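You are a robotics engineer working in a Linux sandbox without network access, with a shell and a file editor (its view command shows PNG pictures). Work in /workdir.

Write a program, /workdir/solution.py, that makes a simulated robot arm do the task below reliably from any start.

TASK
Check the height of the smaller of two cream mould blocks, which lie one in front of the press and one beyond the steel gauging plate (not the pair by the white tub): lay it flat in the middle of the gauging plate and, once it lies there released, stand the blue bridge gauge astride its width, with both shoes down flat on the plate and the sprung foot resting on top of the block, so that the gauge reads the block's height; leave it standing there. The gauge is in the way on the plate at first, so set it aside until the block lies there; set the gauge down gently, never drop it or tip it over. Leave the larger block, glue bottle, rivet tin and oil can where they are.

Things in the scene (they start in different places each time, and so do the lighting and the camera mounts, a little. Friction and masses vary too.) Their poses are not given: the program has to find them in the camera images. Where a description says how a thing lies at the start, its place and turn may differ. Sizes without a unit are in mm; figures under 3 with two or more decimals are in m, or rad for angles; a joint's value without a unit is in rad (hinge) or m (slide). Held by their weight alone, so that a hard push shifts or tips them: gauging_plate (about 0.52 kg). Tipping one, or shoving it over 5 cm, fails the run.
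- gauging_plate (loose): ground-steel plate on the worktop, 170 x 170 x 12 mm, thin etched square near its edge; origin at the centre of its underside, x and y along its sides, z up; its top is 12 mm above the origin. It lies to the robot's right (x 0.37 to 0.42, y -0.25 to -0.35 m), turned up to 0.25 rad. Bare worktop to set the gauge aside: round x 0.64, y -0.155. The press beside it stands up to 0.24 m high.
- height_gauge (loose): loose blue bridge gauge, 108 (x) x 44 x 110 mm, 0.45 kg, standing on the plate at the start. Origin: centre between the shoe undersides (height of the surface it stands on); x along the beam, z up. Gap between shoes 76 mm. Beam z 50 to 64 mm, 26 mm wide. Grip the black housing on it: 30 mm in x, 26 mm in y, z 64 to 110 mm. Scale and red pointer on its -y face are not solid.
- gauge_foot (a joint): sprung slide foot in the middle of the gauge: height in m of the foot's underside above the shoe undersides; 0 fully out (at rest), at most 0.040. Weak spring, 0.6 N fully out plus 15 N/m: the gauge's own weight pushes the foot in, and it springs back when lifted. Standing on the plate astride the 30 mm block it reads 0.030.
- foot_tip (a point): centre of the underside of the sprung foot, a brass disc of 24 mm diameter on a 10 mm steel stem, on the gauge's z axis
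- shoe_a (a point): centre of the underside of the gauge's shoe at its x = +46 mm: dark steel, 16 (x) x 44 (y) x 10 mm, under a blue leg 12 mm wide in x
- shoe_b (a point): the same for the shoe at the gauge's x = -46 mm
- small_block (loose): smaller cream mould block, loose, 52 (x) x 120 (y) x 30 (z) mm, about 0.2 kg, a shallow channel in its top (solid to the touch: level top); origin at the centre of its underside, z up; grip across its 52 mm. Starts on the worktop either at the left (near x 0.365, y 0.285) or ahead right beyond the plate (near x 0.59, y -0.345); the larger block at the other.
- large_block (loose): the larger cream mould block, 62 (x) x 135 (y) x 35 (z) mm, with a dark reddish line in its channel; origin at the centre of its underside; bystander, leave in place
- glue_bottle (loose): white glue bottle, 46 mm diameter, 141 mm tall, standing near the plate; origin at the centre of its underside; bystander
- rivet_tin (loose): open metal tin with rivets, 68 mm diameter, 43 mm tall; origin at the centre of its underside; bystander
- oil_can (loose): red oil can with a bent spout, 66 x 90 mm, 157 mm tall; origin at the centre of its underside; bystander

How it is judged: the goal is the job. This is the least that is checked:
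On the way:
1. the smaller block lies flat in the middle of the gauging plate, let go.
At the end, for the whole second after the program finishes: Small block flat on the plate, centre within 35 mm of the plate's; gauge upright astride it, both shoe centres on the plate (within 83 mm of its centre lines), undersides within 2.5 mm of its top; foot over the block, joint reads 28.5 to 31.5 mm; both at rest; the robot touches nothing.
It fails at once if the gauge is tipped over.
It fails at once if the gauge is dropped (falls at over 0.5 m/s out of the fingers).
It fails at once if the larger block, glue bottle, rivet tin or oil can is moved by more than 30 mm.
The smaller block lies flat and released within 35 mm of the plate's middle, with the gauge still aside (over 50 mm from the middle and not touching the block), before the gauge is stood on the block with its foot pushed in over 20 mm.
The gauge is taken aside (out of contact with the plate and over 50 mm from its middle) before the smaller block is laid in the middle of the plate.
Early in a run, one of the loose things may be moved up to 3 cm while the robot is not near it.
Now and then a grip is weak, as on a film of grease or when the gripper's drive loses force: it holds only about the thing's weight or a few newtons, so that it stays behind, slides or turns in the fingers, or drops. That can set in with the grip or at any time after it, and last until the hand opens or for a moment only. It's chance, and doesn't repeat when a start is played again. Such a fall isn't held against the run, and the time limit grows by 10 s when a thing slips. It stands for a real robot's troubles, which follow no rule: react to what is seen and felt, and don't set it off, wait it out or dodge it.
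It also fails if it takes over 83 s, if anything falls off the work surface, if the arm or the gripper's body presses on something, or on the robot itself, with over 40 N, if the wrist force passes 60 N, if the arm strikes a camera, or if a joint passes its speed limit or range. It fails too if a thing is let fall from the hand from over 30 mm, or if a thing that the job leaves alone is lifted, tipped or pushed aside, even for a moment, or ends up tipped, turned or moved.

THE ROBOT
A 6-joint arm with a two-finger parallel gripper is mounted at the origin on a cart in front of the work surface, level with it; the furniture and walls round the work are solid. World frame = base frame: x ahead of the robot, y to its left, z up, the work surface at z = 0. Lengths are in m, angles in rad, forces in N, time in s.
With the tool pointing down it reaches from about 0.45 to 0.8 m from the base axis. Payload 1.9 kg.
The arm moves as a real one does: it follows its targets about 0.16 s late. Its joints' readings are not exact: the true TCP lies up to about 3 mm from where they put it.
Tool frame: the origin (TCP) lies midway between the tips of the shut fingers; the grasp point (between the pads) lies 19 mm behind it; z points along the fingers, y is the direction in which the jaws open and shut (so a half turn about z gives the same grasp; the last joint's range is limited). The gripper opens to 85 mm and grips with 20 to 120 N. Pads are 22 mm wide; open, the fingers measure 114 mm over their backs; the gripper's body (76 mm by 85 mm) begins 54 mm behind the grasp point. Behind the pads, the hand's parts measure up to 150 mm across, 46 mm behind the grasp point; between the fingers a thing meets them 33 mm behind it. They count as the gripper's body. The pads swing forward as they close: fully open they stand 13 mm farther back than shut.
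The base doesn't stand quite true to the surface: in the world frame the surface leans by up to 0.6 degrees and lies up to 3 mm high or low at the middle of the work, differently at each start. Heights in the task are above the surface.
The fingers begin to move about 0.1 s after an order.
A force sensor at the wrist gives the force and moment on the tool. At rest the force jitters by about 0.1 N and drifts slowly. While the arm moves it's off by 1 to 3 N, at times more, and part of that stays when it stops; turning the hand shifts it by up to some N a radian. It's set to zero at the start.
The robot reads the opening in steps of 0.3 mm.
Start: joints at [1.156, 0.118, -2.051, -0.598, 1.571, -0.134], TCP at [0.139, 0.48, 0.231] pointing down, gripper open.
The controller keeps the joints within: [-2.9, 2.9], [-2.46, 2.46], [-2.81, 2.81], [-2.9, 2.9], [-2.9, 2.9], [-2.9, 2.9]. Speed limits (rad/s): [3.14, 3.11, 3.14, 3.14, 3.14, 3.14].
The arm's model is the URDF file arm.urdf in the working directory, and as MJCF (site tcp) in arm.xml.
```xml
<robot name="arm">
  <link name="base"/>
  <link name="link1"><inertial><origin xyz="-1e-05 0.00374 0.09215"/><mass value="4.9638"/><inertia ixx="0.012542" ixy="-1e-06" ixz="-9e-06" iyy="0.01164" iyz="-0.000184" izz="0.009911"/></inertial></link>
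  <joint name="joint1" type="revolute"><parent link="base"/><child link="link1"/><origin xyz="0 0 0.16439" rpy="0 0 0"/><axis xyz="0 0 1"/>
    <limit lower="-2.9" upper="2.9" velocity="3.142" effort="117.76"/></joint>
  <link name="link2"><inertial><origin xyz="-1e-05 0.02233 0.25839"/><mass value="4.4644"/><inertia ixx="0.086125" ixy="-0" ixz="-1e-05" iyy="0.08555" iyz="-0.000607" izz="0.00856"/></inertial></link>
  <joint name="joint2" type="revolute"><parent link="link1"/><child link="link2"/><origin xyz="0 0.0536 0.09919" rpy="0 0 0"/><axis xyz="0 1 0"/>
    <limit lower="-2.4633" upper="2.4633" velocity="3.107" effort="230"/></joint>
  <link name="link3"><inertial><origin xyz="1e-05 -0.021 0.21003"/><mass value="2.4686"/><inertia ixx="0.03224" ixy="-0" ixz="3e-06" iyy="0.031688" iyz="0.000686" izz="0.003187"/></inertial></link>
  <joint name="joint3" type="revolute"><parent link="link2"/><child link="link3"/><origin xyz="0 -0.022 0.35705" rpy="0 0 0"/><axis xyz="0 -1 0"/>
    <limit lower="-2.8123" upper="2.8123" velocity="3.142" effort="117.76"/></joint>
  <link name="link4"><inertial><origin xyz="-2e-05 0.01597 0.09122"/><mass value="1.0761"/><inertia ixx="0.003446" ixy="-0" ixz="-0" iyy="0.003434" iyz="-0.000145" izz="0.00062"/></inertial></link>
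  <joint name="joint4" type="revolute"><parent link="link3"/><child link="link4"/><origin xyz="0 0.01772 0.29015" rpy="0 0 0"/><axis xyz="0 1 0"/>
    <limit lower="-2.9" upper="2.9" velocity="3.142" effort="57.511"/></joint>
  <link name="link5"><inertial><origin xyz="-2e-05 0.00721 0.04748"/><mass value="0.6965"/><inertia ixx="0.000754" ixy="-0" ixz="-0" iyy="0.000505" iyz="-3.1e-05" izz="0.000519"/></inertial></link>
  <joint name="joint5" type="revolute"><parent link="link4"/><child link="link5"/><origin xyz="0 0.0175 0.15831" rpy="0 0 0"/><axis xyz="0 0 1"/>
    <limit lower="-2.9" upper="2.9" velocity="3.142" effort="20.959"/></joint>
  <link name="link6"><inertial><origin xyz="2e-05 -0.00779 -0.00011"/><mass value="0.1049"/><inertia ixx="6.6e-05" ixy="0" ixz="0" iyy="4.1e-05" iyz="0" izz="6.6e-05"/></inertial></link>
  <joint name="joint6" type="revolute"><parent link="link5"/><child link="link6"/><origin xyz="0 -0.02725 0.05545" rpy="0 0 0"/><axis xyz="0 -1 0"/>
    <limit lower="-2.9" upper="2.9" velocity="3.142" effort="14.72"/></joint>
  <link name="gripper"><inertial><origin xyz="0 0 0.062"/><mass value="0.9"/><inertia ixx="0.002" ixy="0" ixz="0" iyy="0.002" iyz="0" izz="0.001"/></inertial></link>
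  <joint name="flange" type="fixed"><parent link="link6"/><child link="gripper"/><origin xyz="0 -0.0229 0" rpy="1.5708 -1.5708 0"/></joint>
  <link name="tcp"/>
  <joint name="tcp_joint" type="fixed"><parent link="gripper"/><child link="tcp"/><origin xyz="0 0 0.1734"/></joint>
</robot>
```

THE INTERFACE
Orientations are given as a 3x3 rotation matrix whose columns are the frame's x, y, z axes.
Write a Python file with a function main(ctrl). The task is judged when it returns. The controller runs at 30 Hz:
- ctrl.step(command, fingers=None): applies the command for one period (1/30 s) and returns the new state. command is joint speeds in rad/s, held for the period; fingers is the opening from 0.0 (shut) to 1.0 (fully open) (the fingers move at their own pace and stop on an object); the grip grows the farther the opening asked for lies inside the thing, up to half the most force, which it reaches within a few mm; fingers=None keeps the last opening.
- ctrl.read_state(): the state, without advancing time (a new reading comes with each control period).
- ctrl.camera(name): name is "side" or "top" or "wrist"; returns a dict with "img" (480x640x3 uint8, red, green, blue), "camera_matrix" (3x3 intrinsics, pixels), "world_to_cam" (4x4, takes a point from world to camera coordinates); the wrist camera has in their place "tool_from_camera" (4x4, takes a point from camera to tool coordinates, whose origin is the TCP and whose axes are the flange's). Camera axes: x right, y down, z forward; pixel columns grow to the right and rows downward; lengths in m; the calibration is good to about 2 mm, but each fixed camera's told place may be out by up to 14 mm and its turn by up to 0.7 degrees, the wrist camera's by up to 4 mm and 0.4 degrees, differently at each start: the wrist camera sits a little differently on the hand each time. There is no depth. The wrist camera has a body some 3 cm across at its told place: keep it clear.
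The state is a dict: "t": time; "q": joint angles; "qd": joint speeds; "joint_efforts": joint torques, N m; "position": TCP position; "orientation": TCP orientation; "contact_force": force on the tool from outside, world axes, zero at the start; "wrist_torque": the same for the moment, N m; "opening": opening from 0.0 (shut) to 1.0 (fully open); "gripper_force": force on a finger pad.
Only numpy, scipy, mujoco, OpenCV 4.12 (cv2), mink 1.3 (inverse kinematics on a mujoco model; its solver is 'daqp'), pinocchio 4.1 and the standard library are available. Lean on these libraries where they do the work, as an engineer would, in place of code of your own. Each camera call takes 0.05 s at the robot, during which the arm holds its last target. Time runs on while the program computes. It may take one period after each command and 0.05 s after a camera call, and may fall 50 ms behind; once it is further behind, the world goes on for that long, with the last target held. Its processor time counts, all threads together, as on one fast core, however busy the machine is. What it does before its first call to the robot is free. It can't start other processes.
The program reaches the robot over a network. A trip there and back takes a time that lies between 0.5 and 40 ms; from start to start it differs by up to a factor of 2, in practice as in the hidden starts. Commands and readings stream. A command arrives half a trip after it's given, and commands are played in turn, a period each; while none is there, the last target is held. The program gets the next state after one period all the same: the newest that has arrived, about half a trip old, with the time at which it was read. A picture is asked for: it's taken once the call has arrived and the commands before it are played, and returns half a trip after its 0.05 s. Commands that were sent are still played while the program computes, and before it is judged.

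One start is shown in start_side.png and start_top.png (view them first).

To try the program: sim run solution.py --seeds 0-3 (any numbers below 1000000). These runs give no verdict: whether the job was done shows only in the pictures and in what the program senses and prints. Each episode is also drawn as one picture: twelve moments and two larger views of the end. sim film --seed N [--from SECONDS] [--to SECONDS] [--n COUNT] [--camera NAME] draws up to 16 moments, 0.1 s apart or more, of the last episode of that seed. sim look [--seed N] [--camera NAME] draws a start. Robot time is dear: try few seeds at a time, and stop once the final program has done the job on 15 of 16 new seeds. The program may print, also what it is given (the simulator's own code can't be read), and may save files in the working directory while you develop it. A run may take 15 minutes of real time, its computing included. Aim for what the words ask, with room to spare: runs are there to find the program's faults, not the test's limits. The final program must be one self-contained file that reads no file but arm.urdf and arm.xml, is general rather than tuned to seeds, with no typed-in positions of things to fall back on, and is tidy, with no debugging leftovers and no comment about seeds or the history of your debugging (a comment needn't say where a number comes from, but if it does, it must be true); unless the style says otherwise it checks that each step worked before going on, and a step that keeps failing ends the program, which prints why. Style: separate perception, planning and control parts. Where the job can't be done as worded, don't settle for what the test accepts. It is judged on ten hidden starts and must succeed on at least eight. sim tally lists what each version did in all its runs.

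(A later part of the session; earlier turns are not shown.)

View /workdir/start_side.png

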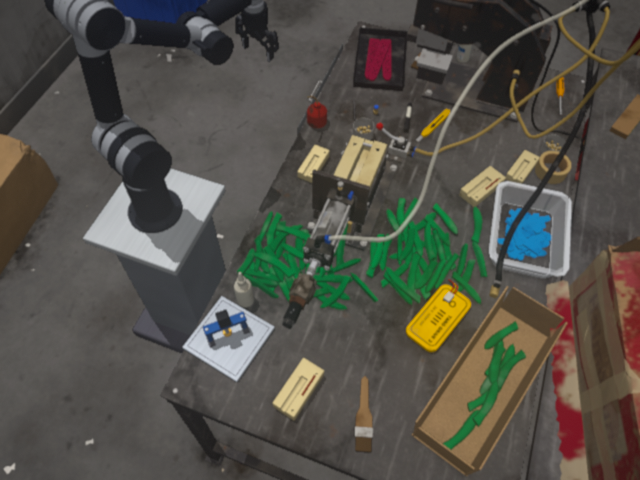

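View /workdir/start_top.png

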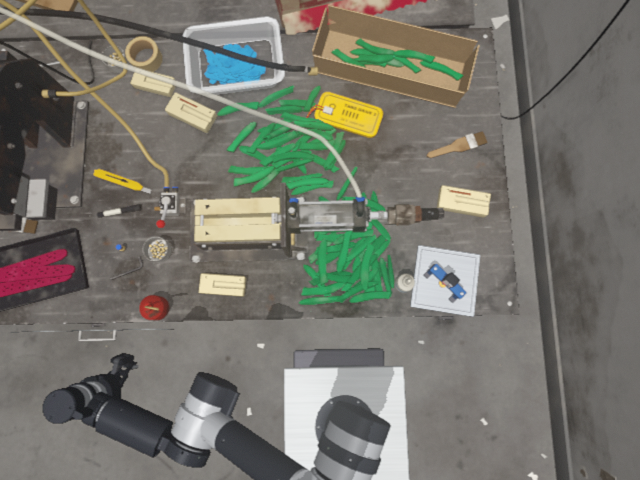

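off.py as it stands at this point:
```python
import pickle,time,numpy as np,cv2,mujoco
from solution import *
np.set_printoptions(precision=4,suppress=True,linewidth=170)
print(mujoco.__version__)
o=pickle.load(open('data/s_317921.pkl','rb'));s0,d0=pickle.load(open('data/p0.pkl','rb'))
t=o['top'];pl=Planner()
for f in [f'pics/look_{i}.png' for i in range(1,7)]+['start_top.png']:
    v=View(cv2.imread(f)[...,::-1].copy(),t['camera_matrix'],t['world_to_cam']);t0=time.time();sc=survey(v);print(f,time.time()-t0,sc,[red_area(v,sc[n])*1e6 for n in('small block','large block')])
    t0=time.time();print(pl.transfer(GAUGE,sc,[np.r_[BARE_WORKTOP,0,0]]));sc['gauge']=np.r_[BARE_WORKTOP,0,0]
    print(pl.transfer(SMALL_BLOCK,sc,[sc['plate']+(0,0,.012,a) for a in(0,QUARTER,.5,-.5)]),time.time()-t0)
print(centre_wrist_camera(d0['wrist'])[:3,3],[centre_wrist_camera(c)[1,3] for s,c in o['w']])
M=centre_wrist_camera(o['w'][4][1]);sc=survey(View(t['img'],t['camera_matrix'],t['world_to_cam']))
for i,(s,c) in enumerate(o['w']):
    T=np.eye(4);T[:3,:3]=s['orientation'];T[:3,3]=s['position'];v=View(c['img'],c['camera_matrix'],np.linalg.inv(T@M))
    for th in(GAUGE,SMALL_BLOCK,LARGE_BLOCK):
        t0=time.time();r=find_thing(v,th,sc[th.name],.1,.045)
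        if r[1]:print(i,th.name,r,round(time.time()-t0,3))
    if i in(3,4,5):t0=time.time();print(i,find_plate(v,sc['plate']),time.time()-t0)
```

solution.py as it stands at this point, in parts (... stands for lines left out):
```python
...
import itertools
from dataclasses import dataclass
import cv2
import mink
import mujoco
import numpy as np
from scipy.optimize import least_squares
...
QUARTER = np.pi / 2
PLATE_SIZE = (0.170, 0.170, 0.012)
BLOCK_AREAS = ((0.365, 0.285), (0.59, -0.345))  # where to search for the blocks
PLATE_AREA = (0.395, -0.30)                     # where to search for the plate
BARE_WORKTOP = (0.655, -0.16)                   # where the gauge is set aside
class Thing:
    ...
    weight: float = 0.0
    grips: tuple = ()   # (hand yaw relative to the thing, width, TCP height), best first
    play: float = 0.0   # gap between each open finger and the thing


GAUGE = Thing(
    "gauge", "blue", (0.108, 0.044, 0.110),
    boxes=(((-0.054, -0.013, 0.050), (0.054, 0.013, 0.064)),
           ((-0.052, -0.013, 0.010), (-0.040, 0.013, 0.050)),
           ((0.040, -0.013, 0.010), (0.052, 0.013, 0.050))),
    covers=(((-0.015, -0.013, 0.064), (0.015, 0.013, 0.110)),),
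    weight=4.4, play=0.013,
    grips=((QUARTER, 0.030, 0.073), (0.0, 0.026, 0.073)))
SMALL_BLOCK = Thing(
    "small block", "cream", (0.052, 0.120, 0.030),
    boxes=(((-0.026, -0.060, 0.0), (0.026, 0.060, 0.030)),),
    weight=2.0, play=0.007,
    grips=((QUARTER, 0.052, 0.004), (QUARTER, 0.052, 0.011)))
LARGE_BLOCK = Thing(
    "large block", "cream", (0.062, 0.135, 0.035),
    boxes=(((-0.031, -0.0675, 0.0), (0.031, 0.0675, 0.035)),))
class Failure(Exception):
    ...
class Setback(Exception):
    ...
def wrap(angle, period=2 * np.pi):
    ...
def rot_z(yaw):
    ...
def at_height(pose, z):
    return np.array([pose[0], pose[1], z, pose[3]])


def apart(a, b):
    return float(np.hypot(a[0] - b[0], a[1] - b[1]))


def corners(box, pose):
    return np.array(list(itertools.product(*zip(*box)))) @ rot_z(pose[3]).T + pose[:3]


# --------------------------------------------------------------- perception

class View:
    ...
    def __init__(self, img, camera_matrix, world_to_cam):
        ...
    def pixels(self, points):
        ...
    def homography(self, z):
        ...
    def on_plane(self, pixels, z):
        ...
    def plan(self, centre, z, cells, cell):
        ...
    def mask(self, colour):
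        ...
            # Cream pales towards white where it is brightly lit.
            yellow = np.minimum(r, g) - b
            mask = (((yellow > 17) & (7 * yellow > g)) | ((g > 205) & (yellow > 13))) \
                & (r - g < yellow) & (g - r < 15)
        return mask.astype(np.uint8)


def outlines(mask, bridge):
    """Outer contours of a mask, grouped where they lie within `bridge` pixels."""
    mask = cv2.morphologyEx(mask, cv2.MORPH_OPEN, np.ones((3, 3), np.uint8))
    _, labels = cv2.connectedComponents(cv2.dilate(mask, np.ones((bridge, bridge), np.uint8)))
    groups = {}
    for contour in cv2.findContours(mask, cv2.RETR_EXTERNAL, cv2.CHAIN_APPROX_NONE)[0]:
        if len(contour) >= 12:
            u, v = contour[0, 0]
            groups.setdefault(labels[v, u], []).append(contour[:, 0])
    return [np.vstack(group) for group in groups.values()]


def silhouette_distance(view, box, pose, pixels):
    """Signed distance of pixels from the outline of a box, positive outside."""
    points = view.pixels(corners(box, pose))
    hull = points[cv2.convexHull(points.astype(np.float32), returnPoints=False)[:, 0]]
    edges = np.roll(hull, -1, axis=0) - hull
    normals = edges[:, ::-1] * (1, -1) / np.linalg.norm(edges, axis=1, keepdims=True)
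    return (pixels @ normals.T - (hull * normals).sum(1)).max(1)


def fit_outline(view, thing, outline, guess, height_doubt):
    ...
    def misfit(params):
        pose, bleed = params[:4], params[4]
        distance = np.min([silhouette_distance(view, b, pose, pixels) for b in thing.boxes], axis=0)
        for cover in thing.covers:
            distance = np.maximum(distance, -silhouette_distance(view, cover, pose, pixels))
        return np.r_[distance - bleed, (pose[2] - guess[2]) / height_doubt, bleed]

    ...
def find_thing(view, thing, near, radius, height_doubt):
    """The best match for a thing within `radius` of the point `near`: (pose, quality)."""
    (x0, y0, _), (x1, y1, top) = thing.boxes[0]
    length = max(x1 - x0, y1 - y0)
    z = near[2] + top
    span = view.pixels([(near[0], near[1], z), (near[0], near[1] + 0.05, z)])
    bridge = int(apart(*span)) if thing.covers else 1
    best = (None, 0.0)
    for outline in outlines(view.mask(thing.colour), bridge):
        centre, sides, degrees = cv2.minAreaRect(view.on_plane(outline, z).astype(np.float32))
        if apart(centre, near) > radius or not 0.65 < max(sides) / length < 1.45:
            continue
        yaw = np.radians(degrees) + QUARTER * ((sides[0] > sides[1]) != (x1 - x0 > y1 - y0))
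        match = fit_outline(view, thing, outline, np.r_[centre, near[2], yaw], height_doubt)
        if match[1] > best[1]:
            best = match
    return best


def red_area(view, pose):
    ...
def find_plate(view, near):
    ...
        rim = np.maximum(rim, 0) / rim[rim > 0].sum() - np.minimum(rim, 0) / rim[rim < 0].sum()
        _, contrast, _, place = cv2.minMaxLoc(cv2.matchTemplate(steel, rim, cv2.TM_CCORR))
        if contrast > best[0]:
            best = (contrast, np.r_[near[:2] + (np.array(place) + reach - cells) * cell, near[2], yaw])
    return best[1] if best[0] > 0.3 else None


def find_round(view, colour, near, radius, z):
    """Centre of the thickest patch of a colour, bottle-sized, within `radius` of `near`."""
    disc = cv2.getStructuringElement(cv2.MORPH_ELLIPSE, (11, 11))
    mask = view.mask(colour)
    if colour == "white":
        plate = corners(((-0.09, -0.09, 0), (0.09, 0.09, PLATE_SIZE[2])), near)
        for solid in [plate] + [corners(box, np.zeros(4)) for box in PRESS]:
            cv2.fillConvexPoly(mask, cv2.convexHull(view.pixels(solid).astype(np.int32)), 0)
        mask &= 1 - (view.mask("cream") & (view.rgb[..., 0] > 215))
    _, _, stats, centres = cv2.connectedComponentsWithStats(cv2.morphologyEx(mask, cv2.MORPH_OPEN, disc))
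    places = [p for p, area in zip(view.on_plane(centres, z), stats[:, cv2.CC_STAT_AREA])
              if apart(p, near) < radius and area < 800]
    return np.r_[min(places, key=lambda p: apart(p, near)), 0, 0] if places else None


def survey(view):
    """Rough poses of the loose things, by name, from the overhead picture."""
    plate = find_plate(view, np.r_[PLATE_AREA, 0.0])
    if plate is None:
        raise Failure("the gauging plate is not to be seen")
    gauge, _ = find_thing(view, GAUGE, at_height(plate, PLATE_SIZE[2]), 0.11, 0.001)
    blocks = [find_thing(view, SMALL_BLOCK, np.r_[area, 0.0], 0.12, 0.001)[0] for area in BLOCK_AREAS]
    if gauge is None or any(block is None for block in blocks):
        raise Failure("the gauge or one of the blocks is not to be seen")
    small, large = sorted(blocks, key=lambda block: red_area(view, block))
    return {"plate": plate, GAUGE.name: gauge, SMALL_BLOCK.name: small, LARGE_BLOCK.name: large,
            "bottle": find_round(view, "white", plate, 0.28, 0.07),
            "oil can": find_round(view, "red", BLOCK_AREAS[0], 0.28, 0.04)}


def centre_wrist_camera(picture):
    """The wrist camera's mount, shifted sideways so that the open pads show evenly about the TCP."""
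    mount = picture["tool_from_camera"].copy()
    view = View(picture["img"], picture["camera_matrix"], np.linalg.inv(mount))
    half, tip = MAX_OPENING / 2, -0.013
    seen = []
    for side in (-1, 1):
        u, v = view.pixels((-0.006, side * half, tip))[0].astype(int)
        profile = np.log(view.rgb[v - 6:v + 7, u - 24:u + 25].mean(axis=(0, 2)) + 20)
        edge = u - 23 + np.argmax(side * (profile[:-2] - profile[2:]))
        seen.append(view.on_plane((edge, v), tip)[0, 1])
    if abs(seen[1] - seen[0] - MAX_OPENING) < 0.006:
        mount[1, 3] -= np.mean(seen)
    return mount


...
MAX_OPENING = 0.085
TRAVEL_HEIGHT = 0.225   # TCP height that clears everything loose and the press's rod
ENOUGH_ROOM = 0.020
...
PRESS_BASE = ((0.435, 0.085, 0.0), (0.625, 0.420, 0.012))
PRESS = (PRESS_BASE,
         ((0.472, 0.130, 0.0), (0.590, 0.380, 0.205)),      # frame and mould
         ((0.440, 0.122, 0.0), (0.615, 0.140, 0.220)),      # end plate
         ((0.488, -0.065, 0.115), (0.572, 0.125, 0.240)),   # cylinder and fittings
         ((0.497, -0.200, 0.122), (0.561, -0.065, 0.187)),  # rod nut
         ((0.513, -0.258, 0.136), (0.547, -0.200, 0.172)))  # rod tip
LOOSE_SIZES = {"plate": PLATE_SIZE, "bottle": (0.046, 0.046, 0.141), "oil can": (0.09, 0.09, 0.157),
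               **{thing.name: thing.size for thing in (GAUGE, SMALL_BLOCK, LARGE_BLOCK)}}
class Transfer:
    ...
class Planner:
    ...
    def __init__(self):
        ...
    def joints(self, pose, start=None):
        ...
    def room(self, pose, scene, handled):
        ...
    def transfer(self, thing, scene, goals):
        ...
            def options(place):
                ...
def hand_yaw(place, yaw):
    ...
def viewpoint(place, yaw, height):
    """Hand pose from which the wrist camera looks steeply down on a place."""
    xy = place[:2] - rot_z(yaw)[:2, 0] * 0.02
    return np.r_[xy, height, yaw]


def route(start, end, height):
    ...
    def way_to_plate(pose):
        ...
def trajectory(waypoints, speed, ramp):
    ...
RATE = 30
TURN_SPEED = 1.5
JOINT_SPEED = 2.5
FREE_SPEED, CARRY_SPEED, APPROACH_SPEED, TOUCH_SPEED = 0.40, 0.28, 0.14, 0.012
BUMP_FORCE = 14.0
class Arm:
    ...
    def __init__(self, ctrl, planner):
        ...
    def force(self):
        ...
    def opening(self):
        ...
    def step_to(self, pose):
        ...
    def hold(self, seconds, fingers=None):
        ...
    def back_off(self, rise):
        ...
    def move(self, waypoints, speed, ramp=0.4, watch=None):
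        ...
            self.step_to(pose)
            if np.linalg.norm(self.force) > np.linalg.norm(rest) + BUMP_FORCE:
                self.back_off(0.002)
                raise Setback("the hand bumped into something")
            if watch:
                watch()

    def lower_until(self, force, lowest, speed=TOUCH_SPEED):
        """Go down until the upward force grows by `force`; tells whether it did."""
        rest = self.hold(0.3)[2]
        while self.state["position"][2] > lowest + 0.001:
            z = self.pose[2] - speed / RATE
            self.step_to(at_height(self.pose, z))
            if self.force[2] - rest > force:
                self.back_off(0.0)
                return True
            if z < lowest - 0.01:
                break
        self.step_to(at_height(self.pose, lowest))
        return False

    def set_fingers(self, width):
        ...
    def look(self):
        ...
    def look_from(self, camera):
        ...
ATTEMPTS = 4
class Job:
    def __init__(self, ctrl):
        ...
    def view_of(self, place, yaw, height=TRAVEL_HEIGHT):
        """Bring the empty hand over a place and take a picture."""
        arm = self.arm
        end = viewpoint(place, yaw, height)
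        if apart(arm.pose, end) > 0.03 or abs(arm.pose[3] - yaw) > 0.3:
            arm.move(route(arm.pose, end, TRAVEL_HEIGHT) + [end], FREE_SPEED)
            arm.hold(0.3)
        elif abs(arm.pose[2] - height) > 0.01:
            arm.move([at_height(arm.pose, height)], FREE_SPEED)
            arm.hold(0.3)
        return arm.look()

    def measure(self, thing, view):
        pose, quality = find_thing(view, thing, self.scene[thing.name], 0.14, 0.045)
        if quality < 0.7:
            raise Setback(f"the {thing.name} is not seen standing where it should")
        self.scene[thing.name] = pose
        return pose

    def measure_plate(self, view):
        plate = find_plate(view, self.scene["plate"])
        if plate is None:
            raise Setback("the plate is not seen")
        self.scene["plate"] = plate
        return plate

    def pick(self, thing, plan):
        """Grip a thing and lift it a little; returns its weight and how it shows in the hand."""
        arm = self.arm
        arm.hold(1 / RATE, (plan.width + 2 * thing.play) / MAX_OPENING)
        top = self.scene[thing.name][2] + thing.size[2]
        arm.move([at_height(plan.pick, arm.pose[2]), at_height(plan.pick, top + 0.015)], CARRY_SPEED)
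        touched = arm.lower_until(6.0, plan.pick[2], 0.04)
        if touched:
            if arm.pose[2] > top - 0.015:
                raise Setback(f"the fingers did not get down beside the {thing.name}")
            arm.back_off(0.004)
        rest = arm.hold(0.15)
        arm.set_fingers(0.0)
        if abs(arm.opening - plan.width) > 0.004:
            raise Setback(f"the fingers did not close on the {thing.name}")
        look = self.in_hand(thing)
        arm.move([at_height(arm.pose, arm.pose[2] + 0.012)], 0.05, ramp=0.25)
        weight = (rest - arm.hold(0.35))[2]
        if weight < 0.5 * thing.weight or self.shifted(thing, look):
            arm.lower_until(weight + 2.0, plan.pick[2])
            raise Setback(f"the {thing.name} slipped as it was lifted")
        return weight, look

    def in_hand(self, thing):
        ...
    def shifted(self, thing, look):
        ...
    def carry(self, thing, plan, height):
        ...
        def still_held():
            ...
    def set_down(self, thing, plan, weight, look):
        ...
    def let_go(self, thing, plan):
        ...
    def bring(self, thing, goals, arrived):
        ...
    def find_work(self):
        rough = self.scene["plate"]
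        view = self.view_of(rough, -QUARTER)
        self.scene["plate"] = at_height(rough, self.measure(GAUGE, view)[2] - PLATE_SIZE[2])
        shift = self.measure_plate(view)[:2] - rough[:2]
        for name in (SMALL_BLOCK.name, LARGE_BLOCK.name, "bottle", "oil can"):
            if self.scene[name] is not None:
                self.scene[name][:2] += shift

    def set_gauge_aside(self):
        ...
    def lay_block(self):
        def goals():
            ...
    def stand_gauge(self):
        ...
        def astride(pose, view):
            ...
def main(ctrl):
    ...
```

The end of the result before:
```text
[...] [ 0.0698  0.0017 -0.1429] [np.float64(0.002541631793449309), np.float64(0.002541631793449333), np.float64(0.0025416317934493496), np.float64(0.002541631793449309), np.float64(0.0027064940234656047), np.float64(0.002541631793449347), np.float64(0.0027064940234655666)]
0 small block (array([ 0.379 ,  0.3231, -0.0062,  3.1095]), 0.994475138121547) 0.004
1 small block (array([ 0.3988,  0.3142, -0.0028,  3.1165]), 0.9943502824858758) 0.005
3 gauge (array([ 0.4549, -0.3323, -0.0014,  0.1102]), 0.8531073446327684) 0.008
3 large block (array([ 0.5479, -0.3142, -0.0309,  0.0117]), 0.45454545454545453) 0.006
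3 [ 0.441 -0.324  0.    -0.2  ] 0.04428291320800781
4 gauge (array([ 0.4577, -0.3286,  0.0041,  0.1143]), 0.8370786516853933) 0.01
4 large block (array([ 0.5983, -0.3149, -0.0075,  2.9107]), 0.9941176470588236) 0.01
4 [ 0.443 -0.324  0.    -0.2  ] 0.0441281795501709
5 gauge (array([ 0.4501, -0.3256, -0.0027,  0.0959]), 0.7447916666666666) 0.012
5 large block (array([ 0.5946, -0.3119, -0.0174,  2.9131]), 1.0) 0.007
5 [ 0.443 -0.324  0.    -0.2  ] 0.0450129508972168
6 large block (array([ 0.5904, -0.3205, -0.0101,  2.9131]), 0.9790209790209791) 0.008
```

```bash
cd /workdir; cat > off2.py <<'E'
import pickle,time,numpy as np,cv2,mujoco
from solution import *
np.set_printoptions(precision=4,suppress=True,linewidth=170)
o=pickle.load(open('data/s_317921.pkl','rb'));t=o['top']
M=centre_wrist_camera(o['w'][4][1]);sc=survey(View(t['img'],t['camera_matrix'],t['world_to_cam']))
out=[]
for i,th in[(3,GAUGE),(4,GAUGE),(5,GAUGE),(1,SMALL_BLOCK),(5,LARGE_BLOCK),(6,LARGE_BLOCK)]:
    s,c=o['w'][i];T=np.eye(4);T[:3,:3]=s['orientation'];T[:3,3]=s['position'];v=View(c['img'],c['camera_matrix'],np.linalg.inv(T@M))
    p,q=find_thing(v,th,sc[th.name],.1,.045);u=(v.pixels(p[:3]+(0,0,.05))[0]-105).astype(int)
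    im=cv2.resize(c['img'][u[1]:u[1]+210,u[0]:u[0]+210,::-1],(630,630),interpolation=cv2.INTER_CUBIC) if u[0]+210<=640 else None
    if im is None: u[0]=430;im=cv2.resize(c['img'][u[1]:u[1]+210,u[0]:u[0]+210,::-1],(630,630),interpolation=cv2.INTER_CUBIC)
    for b in th.boxes+th.covers: cv2.polylines(im,[cv2.convexHull(((v.pixels(corners(b,p))-u)*3+1.5).astype(np.int32))],True,(0,0,255))
    for ol in outlines(v.mask(th.colour),60 if th is GAUGE else 1):
        for x in ol: cv2.circle(im,tuple(map(int,(x-u)*3+1)),0,(0,255,0))
        r=cv2.minAreaRect(v.on_plane(ol,th.boxes[0][1][2]+.012*(th is GAUGE)).astype(np.float32))
        if apart(r[0],p)<.03: print(i,r)
    out.append(im)
cv2.imwrite('m.png',np.vstack([np.hstack(out[:3]),np.hstack(out[3:])]))
# straightness of the bench edge
g=o['w'][5][1]['img'].astype(float);ch=g[...,0]-g[...,2]
print([ (x,40+int(np.argmax(np.diff(cv2.GaussianBlur(ch[40:70,x-15:x+15].mean(1),(1,5),0).ravel())))) for x in range(60,630,60)])
E
python off2.py
```

View /workdir/m.png

```text
3 ((0.4557757079601288, -0.33069247007369995), (0.10599300265312195, 0.025824032723903656), 6.336551666259766)
4 ((0.45627275109291077, -0.3331821858882904), (0.10720062255859375, 0.029092788696289062), 6.104893684387207)
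5 ((0.46101248264312744, -0.3372812867164612), (0.11398041993379593, 0.036638788878917694), 5.668306827545166)
1 ((0.3974640667438507, 0.31436923146247864), (0.1204412579536438, 0.05529137700796127), 88.28553771972656)
5 ((0.5939362049102783, -0.3186264634132385), (0.1376701444387436, 0.06279637664556503), 76.89545440673828)
6 ((0.5977895855903625, -0.3131241500377655), (0.14112210273742676, 0.06678400933742523), 76.83016967773438)
[(60, 52), (120, 52), (180, 52), (240, 52), (300, 51), (360, 51), (420, 51), (480, 51), (540, 51), (600, 50)]
```

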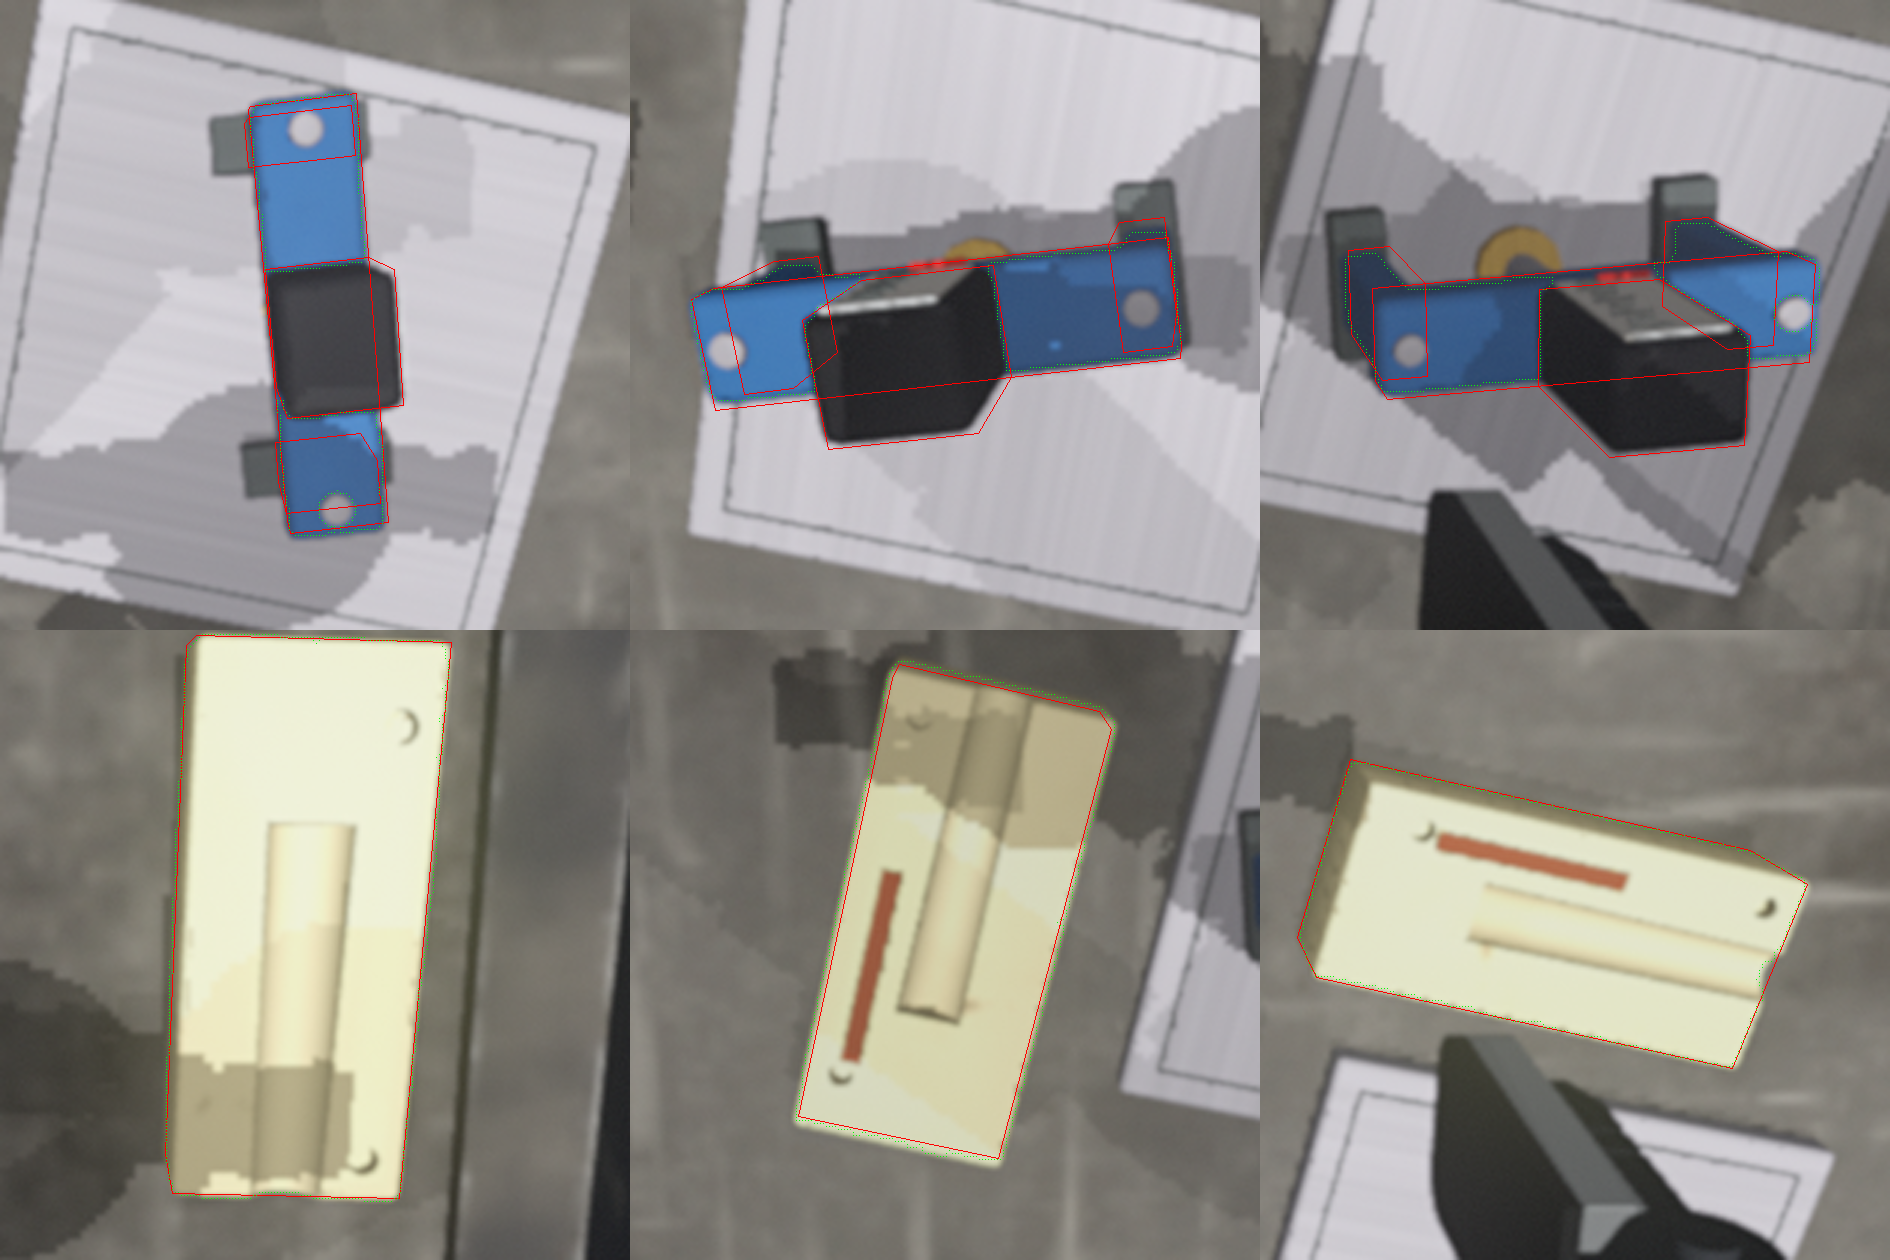

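```bash
cd /workdir; cat > off3.py <<'E'
import pickle,numpy as np,cv2
from solution import *
o=pickle.load(open('data/s_317921.pkl','rb'));t=o['top'];out=[]
for f in [f'pics/look_{i}.png' for i in range(1,7)]:
    im=cv2.imread(f);v=View(im[...,::-1].copy(),t['camera_matrix'],t['world_to_cam'])
    m=np.dstack([v.mask('white')*255,v.mask('white')*255,v.mask('cream')*255])
    out.append(cv2.resize(np.vstack([im[230:330,370:470],m[230:330,370:470]]),None,fx=3,fy=3,interpolation=0))
cv2.imwrite('m.png',np.hstack(out))
print(cv2.imread('pics/look_2.png')[274,388:410,::-1].T)
E
python off3.py
```

View /workdir/m.png

```text
[[119 129 156 185 194 172 143 134 150 182 167 133 131 134 145 169 196 214
  193 142 121 122]
 [115 123 149 177 185 164 137 129 145 176 161 128 126 128 140 163 190 207
  186 135 114 116]
 [100 110 132 156 164 144 118 113 127 157 143 114 111 114 123 145 170 188
  169 122 104 105]]
```

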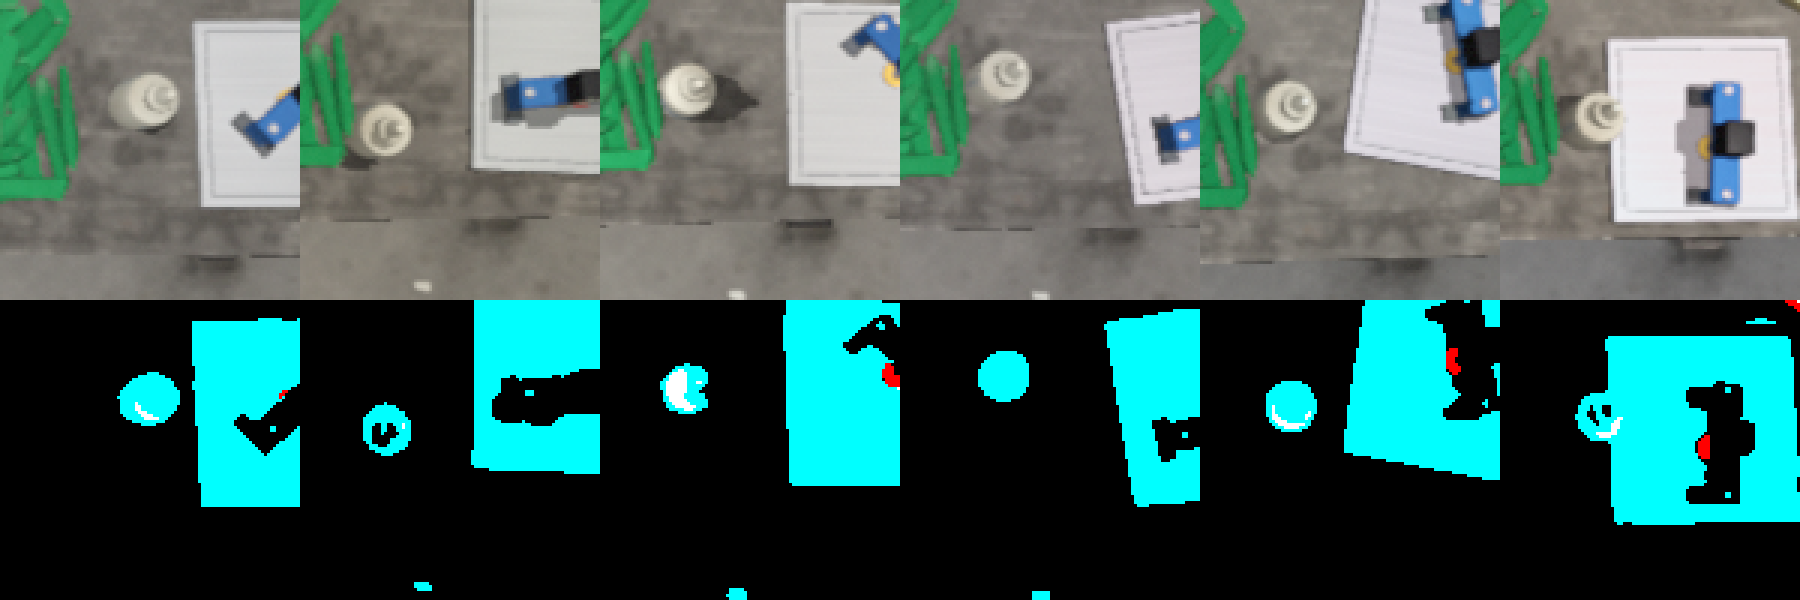

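```bash
cd /workdir; cat > ed.py <<'E'
def sub(*pairs):
    s=open('solution.py').read()
    for a,b in zip(pairs[::2],pairs[1::2]):
        if isinstance(a,tuple):
            i=s.index(a[0]);j=s.index(a[1],i);s=s[:i]+b+s[j:]
        else:
            assert s.count(a)==1,(s.count(a),a);s=s.replace(a,b)
    open('solution.py','w').write(s)
E
python - <<'E'
from ed import sub
sub(('def find_round','def survey'),'''def find_round(view, colour, near, z, hidden=()):
    """Pose of the bottle-sized patch of a colour nearest to `near`, outside the `hidden` solids."""
    disc = cv2.getStructuringElement(cv2.MORPH_ELLIPSE, (7, 7))
    mask = cv2.morphologyEx(view.mask(colour), cv2.MORPH_CLOSE, disc)
    for solid in hidden:
        cv2.fillConvexPoly(mask, cv2.convexHull(view.pixels(solid).astype(np.int32)), 0)
    _, _, stats, centres = cv2.connectedComponentsWithStats(cv2.morphologyEx(mask, cv2.MORPH_OPEN, disc))
    places = [p for p, area in zip(view.on_plane(centres, z), stats[:, cv2.CC_STAT_AREA])
              if apart(p, near) < 0.28 and 70 < area < 800]
    return np.r_[min(places, key=lambda p: apart(p, near)), 0, 0] if places else None


''',
('    return {"plate": plate, GAUGE','def centre_wrist'),'''    scene = {"plate": plate, GAUGE.name: gauge, SMALL_BLOCK.name: small, LARGE_BLOCK.name: large}
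    known = [corners(bounding_box(LOOSE_SIZES[name]), pose) for name, pose in scene.items()]
    known += [corners(box, np.zeros(4)) for box in PRESS]
    scene["bottle"] = find_round(view, "white", plate, 0.07, known)
    scene["oil can"] = find_round(view, "red", BLOCK_AREAS[0], 0.04)
    return scene


''',
'def corners(box','''def bounding_box(size):
    return (-size[0] / 2, -size[1] / 2, 0.0), (size[0] / 2, size[1] / 2, size[2])


def corners(box''',
'(pose[2] - guess[2]) / height_doubt, bleed]','(pose[2] - guess[2]) / height_doubt, 10 * bleed]',
'((-0.054, -0.013, 0.050), (0.054, 0.013, 0.064))','((-0.053, -0.0125, 0.050), (0.053, 0.0125, 0.064))',
'((-0.052, -0.013, 0.010), (-0.040, 0.013, 0.050))','((-0.052, -0.011, 0.010), (-0.040, 0.011, 0.050))',
'((0.040, -0.013, 0.010), (0.052, 0.013, 0.050))','((0.040, -0.011, 0.010), (0.052, 0.011, 0.050))',
('    def measure(self','    def measure_plate'),'''    def support(self, pose):
        """Height of the plate or the worktop under a place."""
        plate = self.scene["plate"]
        offset = (pose[:3] - plate[:3]) @ rot_z(plate[3])
        return PLATE_SIZE[2] if abs(offset[:2]).max() < PLATE_SIZE[0] / 2 else 0.0

    def measure(self, thing, view):
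        """Find a thing. Its size in the picture tells roughly how high it stands."""
        pose, quality = find_thing(view, thing, self.scene[thing.name], 0.14, 0.045)
        print("DBG",thing.name,pose,quality)
        if quality < 0.65:
            raise Setback(f"the {thing.name} is not seen standing where it should")
        if pose[2] < self.support(pose) + 0.018:
            pose, quality = find_thing(view, thing, at_height(pose, self.support(pose)), 0.03, 0.0005)
        print("DBG",thing.name,pose,quality)
        self.scene[thing.name] = pose
        return pose

''',
'''        self.scene["plate"] = at_height(rough, self.measure(GAUGE, view)[2] - PLATE_SIZE[2])
''','''        self.measure(GAUGE, view)
''')
E
cat > wrap.txt <<'E'


_main = main
def main(ctrl):
    import pickle, hashlib, traceback
    np.set_printoptions(precision=4, suppress=True, linewidth=200)
    L = dict(s=[], c=[], e=[])
    class P:
        def step(s, c, fingers=None):
            r = ctrl.step(c, fingers); L['s'].append(r); return r
        def read_state(s): return ctrl.read_state()
        def camera(s, n):
            r = ctrl.camera(n); L['c'].append((n, ctrl.read_state(), r)); return r
    def tr(cls, n, show=False):
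        f = getattr(cls, n)
        def g(*a, **k):
            t = L['s'][-1]['t'] if L['s'] else 0
            e = [round(t, 2), n, None]; L['e'].append(e)
            r = f(*a, **k)
            if show: e[2] = (str(r), L['s'][-1]['position'] if L['s'] else None)
            return r
        setattr(cls, n, g)
    for n in ('pick', 'carry', 'set_down', 'let_go'): tr(Job, n)
    for c, n in ((Job, 'measure'), (Job, 'measure_plate'), (Job, 'shifted'), (Planner, 'transfer'), (Arm, 'lower_until')): tr(c, n, True)
    try: _main(P())
    except Exception: traceback.print_exc(file=__import__('sys').stdout)
    h = hashlib.md5([c for c in L['c'] if c[0] == 'top'][0][2]['world_to_cam'].tobytes() + L['c'][0][2]['img'].tobytes()).hexdigest()[:4]
    print('log', h); pickle.dump(L, open(f'data/{h}.pkl', 'wb'))
E
cat > show.py <<'E'
import sys,pickle,numpy as np,cv2
np.set_printoptions(precision=4,suppress=True,linewidth=200)
L=pickle.load(open(f'data/{sys.argv[1]}.pkl','rb'))
if len(sys.argv)>2:
    for s in L['s'][::int(sys.argv[4]) if len(sys.argv)>4 else 1]:
        if float(sys.argv[2])<=s['t']<=float(sys.argv[3]): print(round(s['t'],2),s['position'],s['contact_force'].round(1),s['wrist_torque'].round(2),round(s['opening']*85,1),round(s['gripper_force'],1))
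else:
    for e in L['e']: print(*e)
    im=[cv2.putText(cv2.resize(c['img'][...,::-1],(320,240),interpolation=cv2.INTER_AREA),f"{i} {s['t']:.1f}",(3,18),0,.6,(0,255,255),2) for i,(n,s,c) in enumerate(L['c'])]
    im+=[im[0]*0]*(-len(im)%6);cv2.imwrite('m.png',np.vstack([np.hstack(im[i:i+6]) for i in range(0,len(im),6)]))
E
python off.py | grep -o "'bottle.*"; cat solution.py wrap.txt > dev.py; sim run dev.py --seeds 0
```

```text
'bottle': array([ 0.405 , -0.2143,  0.    ,  0.    ]), 'oil can': array([0.3348, 0.4736, 0.    , 0.    ])} [np.float64(0.0), np.float64(336.0)]
'bottle': array([ 0.3803, -0.1564,  0.    ,  0.    ]), 'oil can': array([0.3887, 0.5355, 0.    , 0.    ])} [np.float64(0.0), np.float64(328.0)]
'bottle': array([ 0.4157, -0.1573,  0.    ,  0.    ]), 'oil can': array([0.3428, 0.4847, 0.    , 0.    ])} [np.float64(0.0), np.float64(300.0)]
'bottle': array([ 0.4266, -0.1746,  0.    ,  0.    ]), 'oil can': array([0.3884, 0.4602, 0.    , 0.    ])} [np.float64(0.0), np.float64(339.99999999999994)]
'bottle': array([ 0.4006, -0.1613,  0.    ,  0.    ]), 'oil can': array([0.3311, 0.4983, 0.    , 0.    ])} [np.float64(0.0), np.float64(316.0)]
'bottle': array([ 0.3927, -0.1604,  0.    ,  0.    ]), 'oil can': array([0.3527, 0.5   , 0.    , 0.    ])} [np.float64(0.0), np.float64(300.0)]
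'bottle': array([ 0.3534, -0.1698,  0.    ,  0.    ]), 'oil can': array([0.3166, 0.4856, 0.    , 0.    ])} [np.float64(0.0), np.float64(368.0)]
seed 0: ran (6.08 s, 0.07 s of it while the program computed)
  peaks (forces smoothed over 0.04 s; joint_speed as a share of its limit): {'wrist_N': 1.47, 'joint_speed': 0.48}
  printed:
    DBG gauge [ 0.4205 -0.3344  0.0034  2.2982] 0.8282208588957055
    DBG gauge [ 0.4204 -0.3358  0.0115  2.2972] 0.7852760736196319
    DBG gauge None 0.0
    4.5 s: the gauge is not seen standing where it should
    DBG gauge None 0.0
    4.6 s: the gauge is not seen standing where it should
    DBG gauge None 0.0
    4.7 s: the gauge is not seen standing where it should
    DBG gauge None 0.0
    4.8 s: the gauge is not seen standing where it should
    Stopped: the gauge could not be brought to its place.
    log 2b40
seed 0 drawn, picture: /workdir/pics/film_4_0.png
1 run
```

```bash
cd /workdir; python show.py 2b40
```

View /workdir/m.png

```text
3.2 measure ('[ 0.4204 -0.3358  0.0115  2.2972]', array([ 0.4114, -0.3193,  0.2261]))
3.2 measure_plate ('[ 0.409 -0.336  0.     0.025]', array([ 0.4114, -0.3193,  0.2261]))
3.2 transfer ('Transfer(pick=array([ 0.4204, -0.3358,  0.0845, -2.4152]), place=array([ 0.655 , -0.16  ,  0.073 , -1.5708]), width=0.03, room=0.02)', array([ 0.4114, -0.3193,  0.2261]))
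4.53 measure None
4.53 transfer ('Transfer(pick=array([ 0.4204, -0.3358,  0.0845, -2.4152]), place=array([ 0.655 , -0.16  ,  0.073 , -1.5708]), width=0.03, room=0.02)', array([ 0.4349, -0.3235,  0.2256]))
4.61 measure None
4.61 transfer ('Transfer(pick=array([ 0.4204, -0.3358,  0.0845, -2.4152]), place=array([ 0.655 , -0.16  ,  0.073 , -1.5708]), width=0.03, room=0.02)', array([ 0.4352, -0.3231,  0.2256]))
4.7 measure None
4.7 transfer ('Transfer(pick=array([ 0.4204, -0.3358,  0.0845, -2.4152]), place=array([ 0.655 , -0.16  ,  0.073 , -1.5708]), width=0.03, room=0.02)', array([ 0.4354, -0.3229,  0.2256]))
4.78 measure None
```

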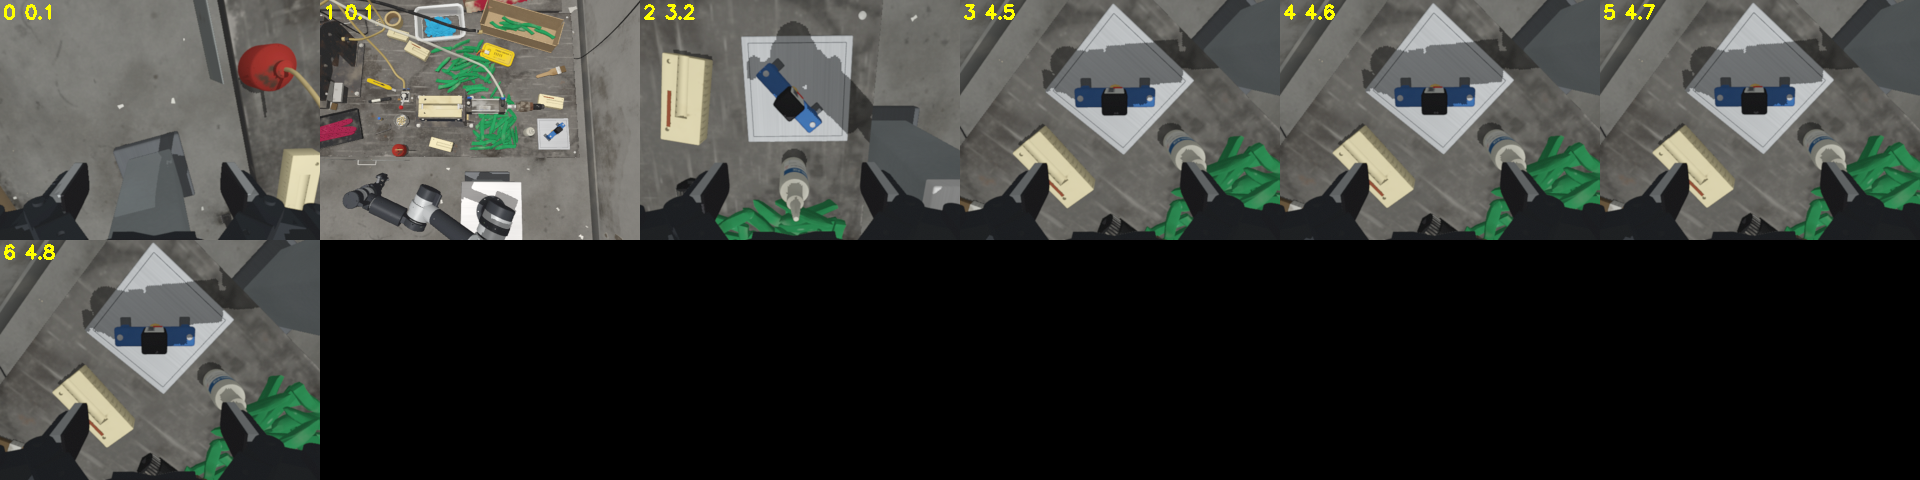

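```bash
cd /workdir; python - <<'E'
from ed import sub
sub(('def outlines','def silhouette_d'),'''def outlines(mask):
    mask = cv2.morphologyEx(mask, cv2.MORPH_OPEN, np.ones((3, 3), np.uint8))
    contours, _ = cv2.findContours(mask, cv2.RETR_EXTERNAL, cv2.CHAIN_APPROX_NONE)
    return sorted((contour[:, 0] for contour in contours if len(contour) >= 12), key=len, reverse=True)


''',
('    span = view.pixels','        centre, sides'),'''    patches = [patch for patch in outlines(view.mask(thing.colour))
               if apart(view.on_plane(patch.mean(0), z)[0], near) < radius + length / 2][:5]
    if thing.covers:  # a cover splits the coloured part in two
        patches += [np.vstack(pair) for pair in itertools.combinations(patches, 2)]
    best = (None, 0.0)
    for outline in patches:
''',
'[:2, 0] * 0.02','[:2, 0] * 0.04',
'apart(arm.pose, end) > 0.03 or','apart(arm.pose, end) > 0.05 or')
E
cat solution.py wrap.txt > dev.py; sim run dev.py --seeds 0
```

```text
seed 0: ran (45.45 s, 0.23 s of it while the program computed)
  peaks (forces smoothed over 0.04 s; joint_speed as a share of its limit): {'wrist_N': 10.2, 'joint_speed': 0.49}
  printed:
    DBG gauge [ 0.4203 -0.3351  0.0089  2.3045] 1.0
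    DBG gauge [ 0.4202 -0.3354  0.0115  2.3041] 0.993103448275862
    DBG gauge [ 0.4229 -0.3364  0.0093  2.3051] 0.9891891891891892
    DBG gauge [ 0.4227 -0.3365  0.0115  2.3052] 0.972972972972973
    DBG gauge [ 0.6569 -0.1598 -0.0025  0.0059] 0.9398907103825137
    DBG gauge [ 0.657  -0.1602 -0.0005  0.006 ] 0.9289617486338798
    DBG small block [0.351  0.2573 0.0023 2.8907] 1.0
    DBG small block [0.351  0.2573 0.0005 2.8907] 1.0
    DBG small block [ 0.4114 -0.3366  0.0063  0.0244] 1.0
    DBG small block [ 0.4114 -0.3376  0.0115  0.0244] 1.0
    DBG gauge [ 0.6571 -0.1603 -0.0019  0.0036] 0.9833333333333333
    DBG gauge [ 0.6571 -0.1604 -0.0005  0.0038] 0.9833333333333333
    DBG gauge [ 0.4131 -0.3375  0.0072  0.0264] 0.9247311827956989
    DBG gauge [ 0.4131 -0.3385  0.0115  0.027 ] 0.9032258064516129
    Done: the gauge stands astride the small block on the plate.
    log 2b40
seed 0 drawn, picture: /workdir/pics/film_5_0.png
1 run
```

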